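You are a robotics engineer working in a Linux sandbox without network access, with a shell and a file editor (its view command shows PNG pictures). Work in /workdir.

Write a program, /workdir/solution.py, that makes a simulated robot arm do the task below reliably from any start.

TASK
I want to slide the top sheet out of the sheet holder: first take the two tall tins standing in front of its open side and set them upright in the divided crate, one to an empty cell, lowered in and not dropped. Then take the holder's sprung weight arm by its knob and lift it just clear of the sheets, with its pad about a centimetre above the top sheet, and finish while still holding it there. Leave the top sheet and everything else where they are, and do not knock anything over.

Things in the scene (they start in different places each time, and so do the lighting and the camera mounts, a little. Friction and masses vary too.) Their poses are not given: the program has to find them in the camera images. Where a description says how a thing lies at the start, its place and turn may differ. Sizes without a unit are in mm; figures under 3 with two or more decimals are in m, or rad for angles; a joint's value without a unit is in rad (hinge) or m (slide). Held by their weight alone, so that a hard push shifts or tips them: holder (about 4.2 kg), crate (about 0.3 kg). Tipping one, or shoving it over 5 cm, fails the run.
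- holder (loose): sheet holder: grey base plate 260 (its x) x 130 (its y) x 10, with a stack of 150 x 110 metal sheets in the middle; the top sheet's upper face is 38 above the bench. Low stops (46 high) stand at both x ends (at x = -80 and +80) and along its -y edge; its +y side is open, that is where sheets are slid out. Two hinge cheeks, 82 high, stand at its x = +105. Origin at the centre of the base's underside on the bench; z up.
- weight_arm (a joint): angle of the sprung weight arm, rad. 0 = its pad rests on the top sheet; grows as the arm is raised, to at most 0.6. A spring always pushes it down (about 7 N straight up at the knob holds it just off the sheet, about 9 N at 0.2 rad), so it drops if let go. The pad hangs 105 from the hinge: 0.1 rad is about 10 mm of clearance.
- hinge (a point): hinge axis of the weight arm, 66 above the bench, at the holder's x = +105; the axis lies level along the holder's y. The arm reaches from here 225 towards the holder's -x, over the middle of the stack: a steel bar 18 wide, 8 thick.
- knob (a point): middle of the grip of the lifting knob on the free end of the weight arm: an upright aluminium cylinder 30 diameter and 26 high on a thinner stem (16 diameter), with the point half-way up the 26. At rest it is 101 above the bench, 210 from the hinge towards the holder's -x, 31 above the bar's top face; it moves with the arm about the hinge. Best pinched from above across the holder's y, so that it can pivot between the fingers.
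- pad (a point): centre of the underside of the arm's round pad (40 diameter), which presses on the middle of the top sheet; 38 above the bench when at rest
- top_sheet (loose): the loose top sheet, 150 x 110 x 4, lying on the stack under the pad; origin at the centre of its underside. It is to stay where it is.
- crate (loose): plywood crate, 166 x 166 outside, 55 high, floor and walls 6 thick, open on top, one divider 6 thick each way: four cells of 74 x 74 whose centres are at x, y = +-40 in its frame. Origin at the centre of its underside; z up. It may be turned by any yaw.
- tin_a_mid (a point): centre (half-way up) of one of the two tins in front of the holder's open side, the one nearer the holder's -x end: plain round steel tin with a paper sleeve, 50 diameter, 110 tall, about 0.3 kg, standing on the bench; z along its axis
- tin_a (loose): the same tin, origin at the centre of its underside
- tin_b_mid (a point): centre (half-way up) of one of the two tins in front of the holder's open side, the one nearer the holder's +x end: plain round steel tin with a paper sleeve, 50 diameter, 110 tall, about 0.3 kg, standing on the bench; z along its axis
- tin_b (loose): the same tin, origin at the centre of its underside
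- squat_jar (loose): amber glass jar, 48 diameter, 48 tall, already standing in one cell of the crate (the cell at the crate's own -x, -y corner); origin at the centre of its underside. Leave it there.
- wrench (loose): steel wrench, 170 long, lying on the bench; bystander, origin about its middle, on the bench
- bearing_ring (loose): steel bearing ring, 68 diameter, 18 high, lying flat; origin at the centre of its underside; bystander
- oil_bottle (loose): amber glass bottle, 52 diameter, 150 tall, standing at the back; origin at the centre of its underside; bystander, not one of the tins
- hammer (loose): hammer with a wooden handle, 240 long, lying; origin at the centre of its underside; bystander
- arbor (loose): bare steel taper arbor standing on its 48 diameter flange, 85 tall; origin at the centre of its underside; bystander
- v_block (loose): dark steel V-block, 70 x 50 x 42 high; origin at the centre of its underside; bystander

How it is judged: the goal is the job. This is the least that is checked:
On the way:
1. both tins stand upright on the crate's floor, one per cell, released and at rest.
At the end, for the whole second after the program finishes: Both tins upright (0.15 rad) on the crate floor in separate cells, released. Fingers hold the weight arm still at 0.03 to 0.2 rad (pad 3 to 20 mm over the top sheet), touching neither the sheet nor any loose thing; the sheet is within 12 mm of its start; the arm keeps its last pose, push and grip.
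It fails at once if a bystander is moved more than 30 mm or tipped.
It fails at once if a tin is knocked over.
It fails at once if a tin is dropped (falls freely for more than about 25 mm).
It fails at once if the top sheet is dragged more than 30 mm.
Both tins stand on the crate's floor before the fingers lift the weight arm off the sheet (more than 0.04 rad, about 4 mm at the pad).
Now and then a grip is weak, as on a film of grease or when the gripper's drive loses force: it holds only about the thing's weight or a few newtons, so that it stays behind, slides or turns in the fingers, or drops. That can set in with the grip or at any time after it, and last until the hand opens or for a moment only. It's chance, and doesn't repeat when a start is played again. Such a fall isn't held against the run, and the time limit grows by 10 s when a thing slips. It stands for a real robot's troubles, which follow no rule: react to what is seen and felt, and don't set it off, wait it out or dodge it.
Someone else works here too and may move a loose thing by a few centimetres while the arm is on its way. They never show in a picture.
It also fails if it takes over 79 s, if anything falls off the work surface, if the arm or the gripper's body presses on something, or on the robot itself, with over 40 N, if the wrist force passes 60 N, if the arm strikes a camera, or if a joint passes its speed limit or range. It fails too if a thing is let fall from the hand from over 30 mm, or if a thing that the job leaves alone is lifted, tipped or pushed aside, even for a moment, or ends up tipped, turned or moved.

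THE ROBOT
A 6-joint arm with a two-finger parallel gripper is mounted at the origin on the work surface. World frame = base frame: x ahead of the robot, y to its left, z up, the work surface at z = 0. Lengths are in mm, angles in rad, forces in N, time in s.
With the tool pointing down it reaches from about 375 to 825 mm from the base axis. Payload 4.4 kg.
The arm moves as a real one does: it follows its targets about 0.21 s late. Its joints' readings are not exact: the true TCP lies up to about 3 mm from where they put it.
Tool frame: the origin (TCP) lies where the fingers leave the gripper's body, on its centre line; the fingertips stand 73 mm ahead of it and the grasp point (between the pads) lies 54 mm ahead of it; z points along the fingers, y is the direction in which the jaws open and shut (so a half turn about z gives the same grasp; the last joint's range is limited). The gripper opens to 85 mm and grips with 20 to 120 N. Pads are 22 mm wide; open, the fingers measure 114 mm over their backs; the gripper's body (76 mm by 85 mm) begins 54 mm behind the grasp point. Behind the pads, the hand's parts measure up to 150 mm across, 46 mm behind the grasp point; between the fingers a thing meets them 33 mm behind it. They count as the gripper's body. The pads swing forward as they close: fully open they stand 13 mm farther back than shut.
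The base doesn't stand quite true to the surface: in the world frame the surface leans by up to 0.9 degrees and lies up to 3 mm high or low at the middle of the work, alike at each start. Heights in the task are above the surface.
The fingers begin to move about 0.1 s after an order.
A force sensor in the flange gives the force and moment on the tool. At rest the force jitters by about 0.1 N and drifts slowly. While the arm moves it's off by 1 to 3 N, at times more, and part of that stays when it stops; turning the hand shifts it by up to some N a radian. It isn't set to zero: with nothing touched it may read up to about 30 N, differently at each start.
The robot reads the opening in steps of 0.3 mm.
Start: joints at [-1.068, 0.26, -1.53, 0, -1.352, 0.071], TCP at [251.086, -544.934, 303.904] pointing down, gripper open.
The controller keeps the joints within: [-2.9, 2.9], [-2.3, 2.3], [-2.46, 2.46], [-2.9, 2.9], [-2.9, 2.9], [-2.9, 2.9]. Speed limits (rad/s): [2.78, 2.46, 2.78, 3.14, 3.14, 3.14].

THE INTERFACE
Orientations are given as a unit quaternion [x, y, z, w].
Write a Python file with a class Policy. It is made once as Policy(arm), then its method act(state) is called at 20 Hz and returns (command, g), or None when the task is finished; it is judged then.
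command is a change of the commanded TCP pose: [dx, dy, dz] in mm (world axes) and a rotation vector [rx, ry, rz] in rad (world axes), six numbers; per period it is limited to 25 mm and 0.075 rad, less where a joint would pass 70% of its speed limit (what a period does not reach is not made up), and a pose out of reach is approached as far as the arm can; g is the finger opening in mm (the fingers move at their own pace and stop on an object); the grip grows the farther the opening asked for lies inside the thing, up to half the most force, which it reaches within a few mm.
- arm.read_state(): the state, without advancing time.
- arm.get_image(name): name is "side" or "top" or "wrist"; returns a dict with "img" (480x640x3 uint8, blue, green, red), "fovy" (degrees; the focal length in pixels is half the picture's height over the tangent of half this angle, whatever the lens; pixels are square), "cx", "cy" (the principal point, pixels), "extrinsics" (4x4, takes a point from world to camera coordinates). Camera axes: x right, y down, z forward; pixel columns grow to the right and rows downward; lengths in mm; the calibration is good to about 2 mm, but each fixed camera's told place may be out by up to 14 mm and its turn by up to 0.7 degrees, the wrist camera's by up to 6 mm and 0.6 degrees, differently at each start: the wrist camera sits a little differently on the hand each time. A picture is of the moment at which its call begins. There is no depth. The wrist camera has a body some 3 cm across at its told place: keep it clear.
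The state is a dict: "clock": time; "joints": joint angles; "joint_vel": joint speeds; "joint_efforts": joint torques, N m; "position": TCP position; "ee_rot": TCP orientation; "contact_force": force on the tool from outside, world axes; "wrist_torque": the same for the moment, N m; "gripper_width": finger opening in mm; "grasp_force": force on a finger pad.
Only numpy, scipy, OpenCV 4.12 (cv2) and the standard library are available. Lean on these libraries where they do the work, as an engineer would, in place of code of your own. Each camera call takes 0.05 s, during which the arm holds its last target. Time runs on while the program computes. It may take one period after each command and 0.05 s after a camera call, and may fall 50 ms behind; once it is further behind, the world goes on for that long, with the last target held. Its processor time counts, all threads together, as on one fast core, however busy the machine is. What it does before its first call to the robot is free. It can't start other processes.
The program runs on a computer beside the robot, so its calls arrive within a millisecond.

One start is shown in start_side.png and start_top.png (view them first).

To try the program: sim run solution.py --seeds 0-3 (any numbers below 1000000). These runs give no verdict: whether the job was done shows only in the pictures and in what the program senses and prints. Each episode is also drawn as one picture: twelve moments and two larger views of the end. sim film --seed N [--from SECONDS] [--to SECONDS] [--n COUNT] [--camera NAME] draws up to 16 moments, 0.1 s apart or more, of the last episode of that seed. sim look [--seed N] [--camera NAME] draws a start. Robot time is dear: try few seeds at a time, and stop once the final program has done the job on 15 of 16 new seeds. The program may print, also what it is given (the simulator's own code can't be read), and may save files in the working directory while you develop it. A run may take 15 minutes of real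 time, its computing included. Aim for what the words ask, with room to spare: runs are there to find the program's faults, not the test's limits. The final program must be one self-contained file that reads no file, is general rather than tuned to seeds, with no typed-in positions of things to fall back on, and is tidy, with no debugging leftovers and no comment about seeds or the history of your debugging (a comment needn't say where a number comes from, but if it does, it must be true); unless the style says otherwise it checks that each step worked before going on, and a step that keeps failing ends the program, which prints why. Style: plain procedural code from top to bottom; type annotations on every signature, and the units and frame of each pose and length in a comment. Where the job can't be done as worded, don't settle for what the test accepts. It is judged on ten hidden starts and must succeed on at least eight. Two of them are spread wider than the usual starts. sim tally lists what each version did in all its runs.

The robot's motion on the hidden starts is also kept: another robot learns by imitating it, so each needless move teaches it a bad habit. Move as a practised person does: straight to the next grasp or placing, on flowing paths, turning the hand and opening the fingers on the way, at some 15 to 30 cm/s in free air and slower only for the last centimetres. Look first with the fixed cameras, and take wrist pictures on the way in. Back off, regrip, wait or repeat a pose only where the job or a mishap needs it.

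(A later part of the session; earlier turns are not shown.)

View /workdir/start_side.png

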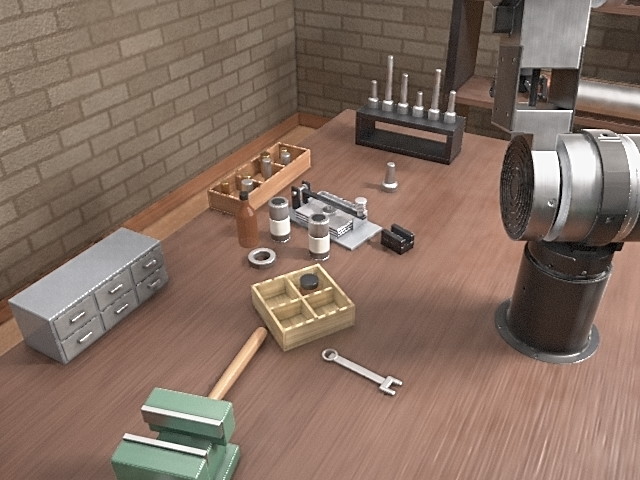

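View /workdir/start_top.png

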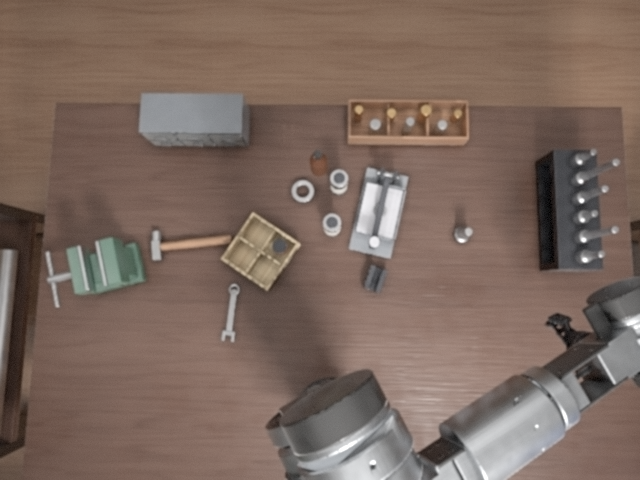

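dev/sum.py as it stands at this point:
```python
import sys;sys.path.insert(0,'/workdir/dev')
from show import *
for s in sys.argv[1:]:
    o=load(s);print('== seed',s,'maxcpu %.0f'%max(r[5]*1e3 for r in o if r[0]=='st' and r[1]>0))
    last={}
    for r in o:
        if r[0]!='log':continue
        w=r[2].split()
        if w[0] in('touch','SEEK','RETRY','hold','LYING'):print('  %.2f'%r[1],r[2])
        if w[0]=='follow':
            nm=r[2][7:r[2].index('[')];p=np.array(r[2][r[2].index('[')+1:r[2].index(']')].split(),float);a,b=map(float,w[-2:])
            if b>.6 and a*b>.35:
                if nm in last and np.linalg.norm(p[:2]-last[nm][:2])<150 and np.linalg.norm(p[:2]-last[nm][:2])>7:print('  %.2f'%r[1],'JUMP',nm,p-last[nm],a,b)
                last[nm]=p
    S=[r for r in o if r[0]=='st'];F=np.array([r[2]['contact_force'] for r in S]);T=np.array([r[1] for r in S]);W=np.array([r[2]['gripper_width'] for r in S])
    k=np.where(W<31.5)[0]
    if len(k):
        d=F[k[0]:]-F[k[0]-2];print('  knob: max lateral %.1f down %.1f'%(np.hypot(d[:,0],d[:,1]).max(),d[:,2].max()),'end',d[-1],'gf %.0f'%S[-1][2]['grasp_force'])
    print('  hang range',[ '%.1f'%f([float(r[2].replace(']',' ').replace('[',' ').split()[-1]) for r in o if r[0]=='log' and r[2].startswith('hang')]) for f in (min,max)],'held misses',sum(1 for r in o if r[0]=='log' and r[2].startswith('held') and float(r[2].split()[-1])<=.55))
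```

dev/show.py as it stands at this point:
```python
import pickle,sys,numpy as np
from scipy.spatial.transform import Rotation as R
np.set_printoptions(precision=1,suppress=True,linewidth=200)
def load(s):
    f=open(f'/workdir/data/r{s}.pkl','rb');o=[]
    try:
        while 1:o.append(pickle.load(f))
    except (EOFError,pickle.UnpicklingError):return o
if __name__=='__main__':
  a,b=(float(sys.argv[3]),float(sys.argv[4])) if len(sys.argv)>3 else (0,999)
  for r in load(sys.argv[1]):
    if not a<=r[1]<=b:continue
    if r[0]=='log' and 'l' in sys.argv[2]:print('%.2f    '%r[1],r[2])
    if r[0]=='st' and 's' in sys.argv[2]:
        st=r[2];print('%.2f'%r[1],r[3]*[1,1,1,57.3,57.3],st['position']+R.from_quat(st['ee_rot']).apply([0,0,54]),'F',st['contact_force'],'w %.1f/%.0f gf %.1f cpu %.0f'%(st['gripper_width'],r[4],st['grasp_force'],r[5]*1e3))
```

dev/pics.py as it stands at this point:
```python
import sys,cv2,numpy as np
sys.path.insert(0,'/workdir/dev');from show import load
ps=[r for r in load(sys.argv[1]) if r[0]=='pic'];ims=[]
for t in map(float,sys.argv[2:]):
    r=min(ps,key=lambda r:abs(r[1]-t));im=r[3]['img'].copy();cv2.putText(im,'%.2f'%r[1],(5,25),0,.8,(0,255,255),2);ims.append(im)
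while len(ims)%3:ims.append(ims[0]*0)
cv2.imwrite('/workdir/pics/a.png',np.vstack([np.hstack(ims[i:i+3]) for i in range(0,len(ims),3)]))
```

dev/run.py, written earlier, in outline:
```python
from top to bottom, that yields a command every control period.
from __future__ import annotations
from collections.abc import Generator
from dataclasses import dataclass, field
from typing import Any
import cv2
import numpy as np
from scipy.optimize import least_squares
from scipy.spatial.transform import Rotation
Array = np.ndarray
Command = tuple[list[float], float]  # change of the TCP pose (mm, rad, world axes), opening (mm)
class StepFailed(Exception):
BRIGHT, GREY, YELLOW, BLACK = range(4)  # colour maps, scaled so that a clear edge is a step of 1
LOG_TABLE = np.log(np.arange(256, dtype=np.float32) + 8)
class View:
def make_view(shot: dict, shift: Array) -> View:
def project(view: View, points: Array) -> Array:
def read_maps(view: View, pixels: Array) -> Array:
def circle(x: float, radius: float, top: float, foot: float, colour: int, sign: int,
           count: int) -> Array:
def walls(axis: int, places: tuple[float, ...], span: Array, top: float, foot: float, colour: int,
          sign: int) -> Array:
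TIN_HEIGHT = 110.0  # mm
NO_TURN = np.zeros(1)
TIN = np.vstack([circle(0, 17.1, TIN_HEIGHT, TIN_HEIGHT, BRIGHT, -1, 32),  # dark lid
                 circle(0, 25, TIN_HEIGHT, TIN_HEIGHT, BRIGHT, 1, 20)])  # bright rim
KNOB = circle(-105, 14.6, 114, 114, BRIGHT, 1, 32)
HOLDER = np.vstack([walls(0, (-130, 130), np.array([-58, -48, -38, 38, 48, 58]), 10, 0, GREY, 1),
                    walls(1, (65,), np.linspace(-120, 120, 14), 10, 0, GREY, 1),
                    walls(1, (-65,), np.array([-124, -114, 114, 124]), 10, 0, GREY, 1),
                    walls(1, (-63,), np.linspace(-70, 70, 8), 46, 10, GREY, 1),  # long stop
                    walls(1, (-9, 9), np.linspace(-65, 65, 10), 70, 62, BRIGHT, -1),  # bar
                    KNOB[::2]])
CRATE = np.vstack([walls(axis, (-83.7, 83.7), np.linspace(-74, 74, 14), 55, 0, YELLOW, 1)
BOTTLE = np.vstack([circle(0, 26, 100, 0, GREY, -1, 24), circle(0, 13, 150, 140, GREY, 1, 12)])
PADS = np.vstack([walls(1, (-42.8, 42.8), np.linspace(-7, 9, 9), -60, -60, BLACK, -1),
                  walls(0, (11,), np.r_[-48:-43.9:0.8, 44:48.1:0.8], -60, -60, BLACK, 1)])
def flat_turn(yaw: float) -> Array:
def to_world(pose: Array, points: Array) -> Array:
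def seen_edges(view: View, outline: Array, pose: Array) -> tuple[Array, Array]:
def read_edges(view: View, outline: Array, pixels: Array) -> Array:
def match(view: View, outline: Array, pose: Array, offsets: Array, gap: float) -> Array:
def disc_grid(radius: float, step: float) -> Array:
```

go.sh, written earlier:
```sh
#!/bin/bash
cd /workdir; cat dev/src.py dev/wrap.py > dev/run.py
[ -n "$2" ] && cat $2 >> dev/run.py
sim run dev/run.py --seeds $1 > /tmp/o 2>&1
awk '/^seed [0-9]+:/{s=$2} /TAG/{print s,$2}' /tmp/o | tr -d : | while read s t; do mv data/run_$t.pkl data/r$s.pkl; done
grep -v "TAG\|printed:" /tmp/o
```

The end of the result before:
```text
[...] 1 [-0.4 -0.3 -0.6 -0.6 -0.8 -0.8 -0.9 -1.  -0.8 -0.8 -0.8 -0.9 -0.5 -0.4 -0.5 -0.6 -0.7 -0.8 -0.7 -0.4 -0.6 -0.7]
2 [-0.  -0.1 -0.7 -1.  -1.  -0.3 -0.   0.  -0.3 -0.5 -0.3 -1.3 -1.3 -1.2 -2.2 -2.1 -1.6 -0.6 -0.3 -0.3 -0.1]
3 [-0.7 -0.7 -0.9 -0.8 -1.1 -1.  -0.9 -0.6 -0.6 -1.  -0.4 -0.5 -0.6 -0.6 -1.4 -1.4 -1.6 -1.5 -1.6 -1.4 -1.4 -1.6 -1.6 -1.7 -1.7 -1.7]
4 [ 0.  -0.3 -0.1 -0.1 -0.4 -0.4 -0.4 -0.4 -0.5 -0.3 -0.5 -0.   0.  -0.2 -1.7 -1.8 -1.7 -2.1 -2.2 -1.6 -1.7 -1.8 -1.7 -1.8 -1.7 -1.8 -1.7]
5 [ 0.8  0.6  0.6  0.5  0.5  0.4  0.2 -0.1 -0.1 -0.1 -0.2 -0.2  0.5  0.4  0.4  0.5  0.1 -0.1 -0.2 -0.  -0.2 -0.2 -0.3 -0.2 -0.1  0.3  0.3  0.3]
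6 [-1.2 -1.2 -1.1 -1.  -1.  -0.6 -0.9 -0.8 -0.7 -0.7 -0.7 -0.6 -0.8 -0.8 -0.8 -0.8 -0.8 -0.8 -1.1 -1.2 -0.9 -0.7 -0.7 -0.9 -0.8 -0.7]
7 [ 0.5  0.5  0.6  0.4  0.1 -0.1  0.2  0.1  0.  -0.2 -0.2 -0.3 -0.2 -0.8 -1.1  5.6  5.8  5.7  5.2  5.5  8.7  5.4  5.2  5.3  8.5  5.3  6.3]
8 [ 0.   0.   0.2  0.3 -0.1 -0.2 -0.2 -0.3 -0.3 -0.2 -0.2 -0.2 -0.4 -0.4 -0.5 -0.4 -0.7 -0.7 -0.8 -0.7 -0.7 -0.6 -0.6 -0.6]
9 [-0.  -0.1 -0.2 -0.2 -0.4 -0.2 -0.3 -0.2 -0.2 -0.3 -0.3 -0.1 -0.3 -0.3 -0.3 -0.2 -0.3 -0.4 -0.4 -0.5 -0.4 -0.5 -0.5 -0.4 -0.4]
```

```bash
cd /workdir; dev/go.sh 8,10-14 | grep -v drawn; python3 dev/sum.py 8 10 11 12 13 14; python3 dev/show.py 8 s 16.8 19.6 | cut -c1-120
```

```text
seed 8: ran (20.05 s, 0.1 s of it while the program computed)
  peaks (forces smoothed over 0.04 s; joint_speed as a share of its limit): {'wrist_N': 20.4, 'joint_speed': 0.21}
    Done: both tins stand in the crate and the weight arm is held clear of the sheets.
seed 10: ran (19.98 s, 0.13 s of it while the program computed)
  peaks (forces smoothed over 0.04 s; joint_speed as a share of its limit): {'wrist_N': 22.45, 'joint_speed': 0.2}
    Done: both tins stand in the crate and the weight arm is held clear of the sheets.
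seed 11: ran (22.18 s, 0.13 s of it while the program computed)
  peaks (forces smoothed over 0.04 s; joint_speed as a share of its limit): {'wrist_N': 23.62, 'joint_speed': 0.25}
    Done: both tins stand in the crate and the weight arm is held clear of the sheets.
seed 12: ran (20.59 s, 0.14 s of it while the program computed)
  peaks (forces smoothed over 0.04 s; joint_speed as a share of its limit): {'wrist_N': 26.3, 'joint_speed': 0.19}
    Done: both tins stand in the crate and the weight arm is held clear of the sheets.
seed 13: ran (22.32 s, 0.12 s of it while the program computed)
  peaks (forces smoothed over 0.04 s; joint_speed as a share of its limit): {'wrist_N': 27.51, 'joint_speed': 0.3}
    Done: both tins stand in the crate and the weight arm is held clear of the sheets.
seed 14: ran (21.92 s, 0.12 s of it while the program computed)
  peaks (forces smoothed over 0.04 s; joint_speed as a share of its limit): {'wrist_N': 21.83, 'joint_speed': 0.19}
    Done: both tins stand in the crate and the weight arm is held clear of the sheets.
6 run
== seed 8 maxcpu 54
  7.20 touch 1.79 18.96 10.60
  8.95 JUMP tin a  [ 6.9 -2.5  6.   0. ] 0.44 0.83
  13.60 touch -0.06 24.84 10.59
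  18.45 hold -0.66 9.65 [ 7.23 -1.5  24.4  -0.   -0.  ] 0.02 False
  18.70 hold -0.55 10.94 [ 5.81  0.27 22.87 -0.   -0.  ] 0.02 False
  18.70 hold shift [ 0.39 -1.28 -0.    0.01]
  knob: max lateral 11.6 down 7.2 end [  3.7  -5.3 -10.9] gf 33
  hang range ['-88.0', '-88.0'] held misses 0
== seed 10 maxcpu 57
  7.03 touch 1.81 25.35 10.71
  13.58 touch 1.39 20.58 10.47
  18.38 hold -0.56 10.03 [ 6.01 -1.49 23.45  0.    0.  ] 0.01 False
  18.63 hold -0.54 10.25 [ 6.02 -1.55 23.56  0.    0.  ] 0.00 False
  18.63 hold shift [ 0.45 -0.94 -0.    0.01]
  knob: max lateral 11.4 down 7.0 end [ -5.4   4.2 -10.2] gf 33
  hang range ['-95.3', '-88.2'] held misses 7
== seed 11 maxcpu 59
  7.43 touch 0.08 16.41 11.53
  9.18 JUMP holder  [ -6.8  -3.  -10.7   0. ] 0.51 0.71
  15.43 touch -4.07 25.33 11.16
  20.58 hold -0.49 9.75 [ 6.19 -0.96 22.68  0.   -0.  ] 0.00 False
  20.83 hold -0.49 9.89 [ 6.2  -1.   22.71  0.   -0.  ] 0.00 False
  20.83 hold shift [ 0.45  0.13  0.01 -0.  ]
  knob: max lateral 10.5 down 7.1 end [-8.1  0.8 -9.3] gf 35
  hang range ['-89.8', '-89.1'] held misses 0
== seed 12 maxcpu 58
  7.34 touch 1.07 30.56 13.02
  14.59 touch -1.37 26.58 11.73
  18.99 hold -1.23 9.55 [ 5.05 -2.89 22.3  -0.    0.01] 0.01 False
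  19.24 hold -1.22 9.79 [ 5.09 -2.93 22.38 -0.    0.01] 0.00 False
  19.24 hold shift [ 0.07 -0.47 -0.    0.  ]
  knob: max lateral 10.2 down 5.2 end [-6.2  2.3 -9.7] gf 33
  hang range ['-89.5', '-89.3'] held misses 0
== seed 13 maxcpu 57
  7.78 touch -0.12 28.87 12.08
  13.68 JUMP crate  [ 4.7 20.4 -0.9  0. ] 0.5 0.82
  13.93 JUMP crate  [ -1.5 -17.2  -1.3   0. ] 0.55 0.66
  15.82 touch 0.08 20.78 10.38
  20.73 hold -1.14 9.36 [ 4.69 -1.43 20.62 -0.    0.  ] 0.00 False
  20.98 hold -1.11 9.93 [ 4.79 -1.46 20.9  -0.    0.  ] 0.00 False
  20.98 hold shift [-0.32 -0.15 -0.    0.  ]
  knob: max lateral 12.2 down 4.5 end [-8.5  2.  -9.7] gf 34
  hang range ['-88.6', '-87.0'] held misses 0
== seed 14 maxcpu 56
  7.47 touch -0.06 23.36 11.29
  15.37 touch 2.92 21.03 9.74
  20.32 hold -0.90 10.05 [ 5.4  -2.99 22.3   0.    0.  ] 0.02 False
  20.57 hold -0.92 9.94 [ 5.65 -3.11 22.97 -0.   -0.  ] 0.00 False
  20.57 hold shift [ 0.38 -0.68 -0.    0.01]
  knob: max lateral 7.4 down 5.8 end [ -4.4   3.8 -10. ] gf 33
  hang range ['-89.3', '-89.2'] held misses 0
16.80 [ 507.1 -160.6   97.1   29.1    0. ] [ 507.8 -159.7  107.8] F [4.9 2.  6.9] w 65.0/65 gf 0.0 cpu 38
16.90 [ 507.1 -160.6   97.1   29.1    0. ] [ 507.5 -159.9  102.2] F [5.1 1.9 6. ] w 65.0/65 gf 0.0 cpu 2
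16.95 [ 507.1 -160.6   97.1   29.1    0. ] [ 507.9 -160.1  101.1] F [5.5 1.8 6.4] w 65.0/29 gf 0.0 cpu 2
17.00 [ 507.1 -160.6   97.1   29.1    0. ] [ 508.3 -160.4  100.5] F [4.9 1.6 6.9] w 65.0/29 gf 0.0 cpu 1
17.05 [ 507.1 -160.6   97.1   29.1    0. ] [ 508.5 -160.7  100.2] F [5.6 1.9 6.8] w 65.0/29 gf 0.0 cpu 1
17.10 [ 507.1 -160.6   98.3   29.1    0. ] [ 508.4 -160.9   99.7] F [5.4 2.3 6.9] w 59.2/29 gf 0.0 cpu 1
17.15 [ 507.1 -160.6   98.9   29.1    0. ] [ 508.1 -161.    99.4] F [5.3 2.5 6.6] w 51.9/29 gf 0.0 cpu 1
17.20 [ 507.1 -160.6   99.    29.1    0. ] [ 507.9 -161.    99.1] F [5.3 2.3 6.4] w 44.5/29 gf 0.0 cpu 1
17.25 [ 507.1 -160.6   99.1   29.1    0. ] [ 507.7 -161.    99. ] F [5.3 2.  6.1] w 36.9/29 gf 0.0 cpu 1
17.30 [ 507.1 -160.6   99.1   29.1    0. ] [ 507.6 -161.    98.9] F [-0.8 12.2 12.7] w 30.3/29 gf 5.3 cpu 1
17.35 [ 508.7 -161.4  101.2   29.1    0. ] [ 507.6 -161.1   98.9] F [ 3.3  4.2 13.4] w 29.8/29 gf 10.1 cpu 25
17.45 [ 510.9 -162.   106.2   29.1    0. ] [ 507.6 -161.1   98.9] F [ 3.1  3.9 13.6] w 29.8/29 gf 10.2 cpu 1
17.50 [ 512.1 -162.3  109.1   29.1    0. ] [ 507.6 -161.1   99. ] F [ 3.1  3.7 13.6] w 29.8/29 gf 10.2 cpu 1
17.55 [ 512.2 -162.3  109.9   29.1    0. ] [ 507.6 -161.1   99. ] F [ 3.   3.8 13.5] w 29.8/29 gf 10.2 cpu 1
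17.60 [ 512.4 -162.2  111.    29.1    0. ] [ 507.6 -161.    99. ] F [ 7.4  3.1 11.4] w 29.8/29 gf 10.1 cpu 1
17.65 [ 512.6 -162.   112.3   29.1    0. ] [ 507.3 -160.9   99.2] F [12.8  3.9 -2.8] w 29.8/28 gf 9.9 cpu 1
17.70 [ 512.8 -161.9  113.7   29.1    0. ] [ 506.8 -160.8  100.3] F [ 9.9  4.4 -3.3] w 29.8/28 gf 9.9 cpu 1
17.75 [ 513.1 -161.7  115.2   29.1    0. ] [ 507.  -160.9  101.6] F [ 6.7  5.9 -3.6] w 29.8/28 gf 9.9 cpu 1
17.80 [ 513.4 -161.6  116.8   29.1    0. ] [ 507.3 -161.   102.9] F [ 6.8  5.9 -4. ] w 29.2/28 gf 33.1 cpu 1
17.85 [ 513.7 -161.4  118.4   29.1    0. ] [ 507.6 -161.   104.3] F [ 6.5  6.3 -4.1] w 28.9/28 gf 33.2 cpu 1
17.90 [ 514.  -161.2  120.    29.1    0. ] [ 508.  -161.1  105.9] F [ 3.4  6.  -4.4] w 28.9/28 gf 33.2 cpu 1
17.95 [ 514.4 -161.   121.6   29.1    0. ] [ 508.6 -161.3  107.9] F [ 2.   5.  -4.3] w 28.9/28 gf 33.2 cpu 1
18.00 [ 514.4 -160.8  122.5   29.1    0. ] [ 509.5 -161.5  110.3] F [ 0.8  4.6 -4.2] w 28.9/28 gf 33.2 cpu 1
18.05 [ 513.4 -160.2  121.2   29.1    0. ] [ 510.6 -161.7  113. ] F [ 2.6  5.3 -5.1] w 28.9/28 gf 33.1 cpu 1
18.10 [ 512.4 -159.6  119.6   29.1    0. ] [ 511.7 -162.   115.8] F [ 1.7  4.8 -3.9] w 28.9/28 gf 33.1 cpu 1
18.15 [ 511.4 -159.1  118.1   29.1    0. ] [ 512.8 -162.2  118.4] F [ 2.2  5.  -4.3] w 28.9/28 gf 33.1 cpu 1
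18.20 [ 511.4 -158.9  118.6   29.1    0. ] [ 513.6 -162.4  120.4] F [ 2.6  4.5 -4.6] w 28.9/28 gf 33.0 cpu 1
18.25 [ 511.6 -158.8  119.2   29.1    0. ] [ 514.1 -162.5  121.6] F [ 2.9  5.2 -5.5] w 28.9/28 gf 33.1 cpu 1
18.30 [ 511.7 -158.8  119.6   29.1    0. ] [ 514.5 -162.6  122.5] F [ 3.7  5.4 -5.2] w 28.9/28 gf 33.1 cpu 1
18.35 [ 511.7 -158.8  119.7   29.1    0. ] [ 514.7 -162.7  123. ] F [ 3.   5.9 -5.5] w 28.9/28 gf 33.1 cpu 1
18.40 [ 511.7 -158.8  119.7   29.1    0. ] [ 514.8 -162.7  123.3] F [ 2.6  5.1 -5.3] w 28.9/28 gf 33.1 cpu 1
18.45 [ 511.7 -158.8  119.7   29.1    0. ] [ 514.8 -162.6  123.3] F [ 0.1 -0.8 -3.3] w 28.9/28 gf 33.3 cpu 16
18.55 [ 511.7 -158.8  119.7   29.1    0. ] [ 514.7 -162.   123. ] F [ 6.3 -2.9 -4. ] w 28.9/28 gf 33.3 cpu 1
18.60 [ 511.7 -158.8  119.7   29.1    0. ] [ 514.3 -161.6  122.7] F [ 7.8 -2.8 -4.3] w 28.9/28 gf 33.3 cpu 1
18.65 [ 511.7 -158.8  119.7   29.1    0. ] [ 513.9 -161.2  122.3] F [ 8.6 -3.3 -4.4] w 28.9/28 gf 33.3 cpu 1
18.70 [ 511.7 -158.8  119.7   29.1    0. ] [ 513.4 -160.8  121.8] F [ 9.  -3.  -4.6] w 28.9/28 gf 33.3 cpu 21
```

```bash
cd /workdir; python3 dev/show.py 13 l 12 16 | grep crate;python3 dev/show.py 11 l 12 16 | grep crate; python3 dev/show.py 10 l 0 14 | grep -A1 "held" | grep -v "^--" | tail -42; python3 dev/pics.py 13 13.4 13.68 13.93; mv pics/a.png pics/b.png;  python3 dev/pics.py 10 11 12 12.5; python3 -c "
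import cv2,numpy as np;cv2.imwrite('pics/a.png',np.vstack([cv2.imread('pics/b.png'),cv2.imread('pics/a.png')]))"
```

View /workdir/pics/a.png

```text
13.18     follow crate [524.48 231.2   -3.24   6.26] 0.29 0.65
13.43     follow crate [525.52 229.79  -1.9    6.26] 0.42 0.79
13.68     follow crate [524.77 247.02  -2.51   6.26] 0.50 0.82
13.93     follow crate [523.29 229.85  -3.85   6.26] 0.55 0.66
14.18     follow crate [522.12 230.3   -4.68   6.26] 0.55 0.80
14.43     follow crate [521.2  230.71  -5.76   6.26] 0.49 0.87
14.68     follow crate [521.32 229.4   -3.47   6.26] 0.53 0.90
14.93     follow crate [521.1  229.43  -3.36   6.26] 0.51 0.90
12.13     follow crate [447.99  81.32  -1.76   3.43] 0.01 1.00
12.38     follow crate [402.01 129.04  -1.72   3.44] 0.00 0.00
12.63     follow crate [521.42 159.22  -1.8    3.77] 0.03 0.50
12.88     follow crate [511.15 104.7   -1.73   3.65] 0.11 0.11
13.13     follow crate [450.81 163.01  -1.75   3.73] 0.06 1.00
13.38     follow crate [448.36 148.58  -1.9    3.88] 0.16 1.00
13.63     follow crate [448.6  147.44   1.03   3.89] 0.44 1.00
13.88     follow crate [449.03 147.29   1.53   3.89] 0.46 1.00
14.13     follow crate [448.72 147.14   0.45   3.89] 0.42 1.00
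14.38     follow crate [448.81 147.42   0.14   3.89] 0.40 1.00
4.83     follow crate [527.9  191.3   -0.84   4.37] 0.31 1.00
5.08     held [ 0.15 -0.24  0.6   0.  ] 0.63 0.73
5.08     follow crate [527.46 191.32  -0.68   4.37] 0.42 1.00
5.33     held [-0.01 -0.23  0.31  0.  ] 0.65 0.71
5.33     follow crate [526.69 191.41  -1.91   4.37] 0.53 0.95
5.58     held [ 0.03 -0.27  0.51  0.  ] 0.60 0.81
5.58     follow crate [527.16 190.82  -1.87   4.37] 0.72 1.00
5.83     held [ 0.09 -0.33  0.75 -0.  ] 0.60 0.81
5.83     follow crate [527.   190.98  -2.41   4.38] 0.76 0.98
6.08     held [ 0.29 -0.26  0.78 -0.  ] 0.60 0.81
6.08     follow crate [526.84 190.83  -2.59   4.38] 0.69 1.00
6.33     held [ 0.42 -0.22  0.77 -0.  ] 0.60 0.84
6.33     follow crate [526.72 190.8   -2.92   4.38] 0.60 1.00
7.28     held [-0.34  0.47  0.16  0.  ] 0.73 0.74
7.78     follow tin a [475.3  166.72   4.08   0.  ] 1.00 0.83
10.28     held [-0.14  0.28 -2.71  0.  ] 0.71 0.35
10.28     follow crate [567.22 157.8   -2.92   4.19] 0.09 0.00
10.43     held [-0.21  0.3  -2.73 -0.  ] 0.71 0.38
10.43     follow crate [565.91 154.68  -2.9    4.22] 0.10 0.25
10.58     held [-1.71  0.16 -5.05  0.  ] 0.75 0.51
10.58     follow crate [564.23 154.79  -2.92   4.15] 0.09 0.14
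10.73     held [-2.04  0.35 -5.69 -0.  ] 0.75 0.51
10.73     follow crate [583.82 173.98  -2.95   4.86] 0.16 0.23
10.88     held [-0.73 -0.15 -2.92  0.  ] 0.73 0.61
10.88     follow crate [517.94 167.19  -2.82   4.37] 0.05 1.00
11.13     held [-1.28  0.34 -6.68  0.  ] 0.73 0.61
11.13     follow crate [523.96 183.72  -2.84   4.38] 0.11 1.00
11.38     held [-0.48  0.55  2.28  0.  ] 0.71 0.54
11.38     follow crate [535.3  221.43  -6.4    4.37] 0.20 0.88
11.63     held [-0.84  0.49  1.43 -0.  ] 0.73 0.45
11.63     follow crate [526.62 193.98  -5.12   4.37] 0.29 1.00
11.88     held [-1.91  0.63  0.6  -0.  ] 0.75 0.44
11.88     follow crate [526.89 192.67  -3.96   4.37] 0.28 1.00
12.13     held [ 0.56 -0.19  7.14 -0.  ] 0.65 0.82
12.13     follow crate [526.7  192.12  -2.85   4.37] 0.47 1.00
12.38     held [ 0.37 -0.27  0.18  0.  ] 0.65 0.85
12.38     follow crate [526.6  191.82  -2.86   4.38] 0.46 0.97
12.63     held [ 0.34 -0.27  0.19  0.  ] 0.65 0.85
12.63     follow crate [526.23 191.89  -3.     4.37] 0.45 1.00
12.88     held [ 0.83 -0.15  0.52  0.  ] 0.65 0.82
12.88     follow crate [526.32 191.63  -3.55   4.37] 0.40 1.00
13.83     held [-0.06  0.09 -0.64  0.  ] 0.75 0.64
```

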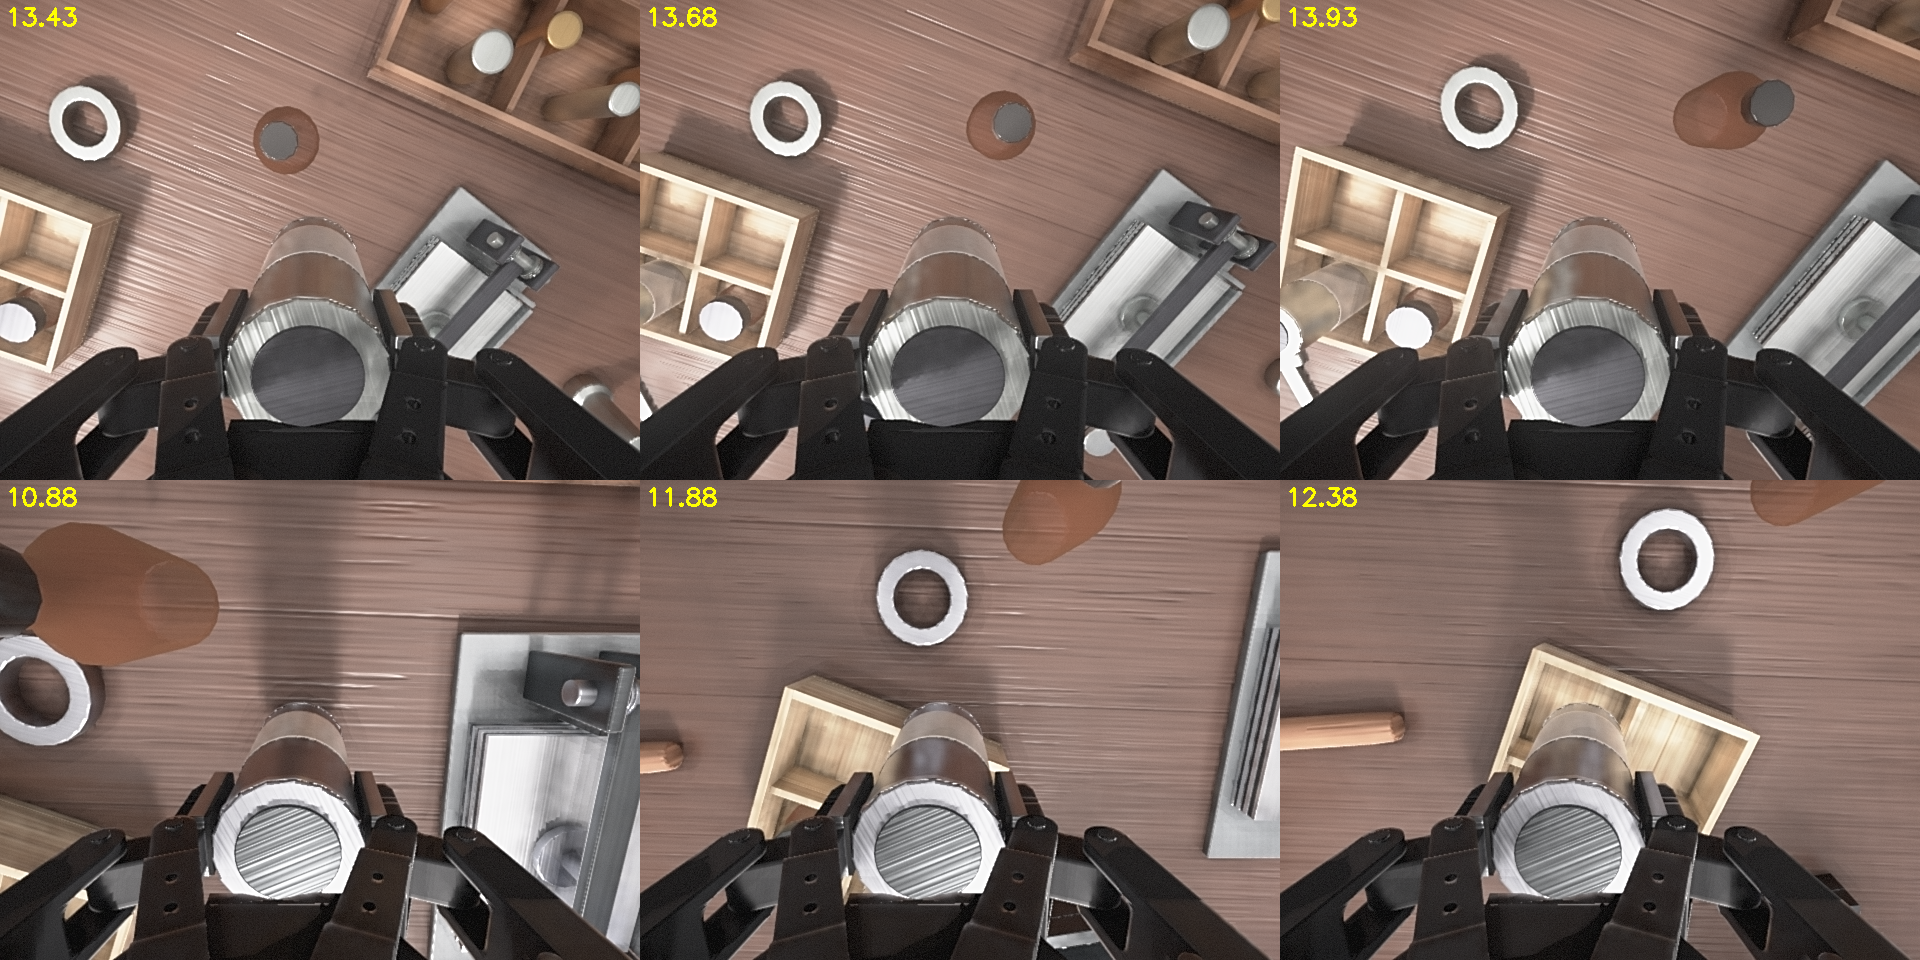

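```bash
cd /workdir; cat > dev/t8.py <<'E'
import sys;sys.path.insert(0,'dev')
from run import *
import run
from show import load
np.set_printoptions(precision=1,suppress=True,linewidth=250)
class A:
    def __init__(s,v):s.v=v
    def read_state(s):return s.v[4]
    def get_image(s,n):return s.v[3]
rim=circle(0,25,110,110,BRIGHT,1,96);lid=circle(0,17.1,110,110,BRIGHT,-1,32)
r2=circle(0,24.7,110,110,BRIGHT,1,96)
V={'tin':TIN,'rim':rim,'rim24.7':r2,'rim+lid':np.vstack([rim,lid]),'r2+lid':np.vstack([r2,lid]),'r2+lid/2':np.vstack([r2,lid[::2]])}
res={k:[] for k in V};cur=[]
run.LOG=lambda r,*a:cur.append(a)
for s in range(15):
    if s==7:continue
    ps=[r for r in load(s) if r[0]=='pic']
    r=Robot(A(ps[1]),None,np.zeros(5));locate_wrist_camera(r);o=[]
    for p in ps:
        if 48<p[4]['gripper_width']<50:
            r.arm=A(p);v,h=look(r)
            for k in V:
                find_held(v,V[k],np.r_[h[:3]-[0,0,87-(len(res[k])%2)*20],0],.3);a=cur[-1]
                res[k].append([s,a[1][2]+(len(res[k])%2)*20,a[2],a[3]])
for k in V:
    a=np.array(res[k]);ok=(a[:,3]>.55);print(k,len(a),'miss',(~ok).sum(),'mean/sd',a[ok,1].mean().round(2),a[ok,1].std().round(2),'bad',a[ok&(abs(a[:,1]+.7)>2.5),:2].tolist()[:10],'insight',a[:,2].min(),'fits pct',np.percentile(a[:,3],[0,5,50])*100)
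E
python3 dev/t8.py
```

```text
tin 367 miss 7 mean/sd -0.73 1.12 bad [[10.0, -4.201786716647117], [10.0, -8.48173221501245], [10.0, -7.7097908259695345], [14.0, -3.2497575250867854], [14.0, -5.109277682531896], [14.0, -4.734687649499676], [14.0, -4.697401185449706], [14.0, -4.770565367989093], [14.0, -4.708631770394746], [14.0, -4.669811820940453]] insight 0.5 fits pct [29.7 69.3 82.1]
rim 367 miss 11 mean/sd -3.53 2.13 bad [[0.0, -4.53935403938285], [0.0, -4.8176557528645105], [0.0, -4.34413662128439], [0.0, -5.710361951152326], [0.0, -4.80952330214015], [0.0, -4.819316892072749], [0.0, -5.00552308886833], [0.0, -4.326640520936877], [0.0, -3.8367207564943726], [0.0, -3.992189348691852]] insight 0.21875 fits pct [37.9 60.5 82.5]
rim24.7 367 miss 11 mean/sd -3.74 2.09 bad [[0.0, -6.384436905523597], [0.0, -6.599942219656938], [0.0, -7.220678241331219], [0.0, -7.242757239554699], [0.0, -7.1312244627583965], [0.0, -6.241722190450986], [0.0, -3.7777002344436568], [0.0, -3.4322363295352716], [0.0, -7.217678310694417], [0.0, -7.2173302130510635]] insight 0.22916666666666666 fits pct [48.9 57.3 80. ]
rim+lid 367 miss 26 mean/sd -1.72 1.35 bad [[2.0, -3.3282579446718614], [2.0, -3.5058857160089403], [2.0, -3.5274053507335594], [4.0, -6.371462708732828], [5.0, -4.4181098484416506], [5.0, -5.8579001286994945], [6.0, -3.2919594445183513], [6.0, -3.3087367049980427], [6.0, -4.367323084012085], [6.0, -4.068805713020481]] insight 0.359375 fits pct [40.  53.3 74.2]
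r2+lid 367 miss 4 mean/sd -1.44 1.24 bad [[1.0, 1.8730297486439866], [5.0, -5.270954027243999], [5.0, 2.3143799289512224], [5.0, -4.154537039460635], [5.0, -4.3265792414649695], [5.0, -3.226203524642557], [5.0, -5.0041616619290465], [10.0, -4.346139131645145], [10.0, -4.734923106390987], [10.0, -4.7530007398521]] insight 0.359375 fits pct [42.6 65.5 83.3]
r2+lid/2 367 miss 19 mean/sd -2.14 1.52 bad [[0.0, -4.5664955173879775], [0.0, -3.4390696572637935], [1.0, -3.232143597185406], [3.0, -3.388581416542422], [4.0, -5.675495419693306], [4.0, -9.007482296002038], [4.0, -5.142133719329792], [4.0, -4.767345741801364], [4.0, -4.962824115907367], [4.0, -4.969497589804448]] insight 0.30357142857142855 fits pct [38.3 55.1 81.6]
```

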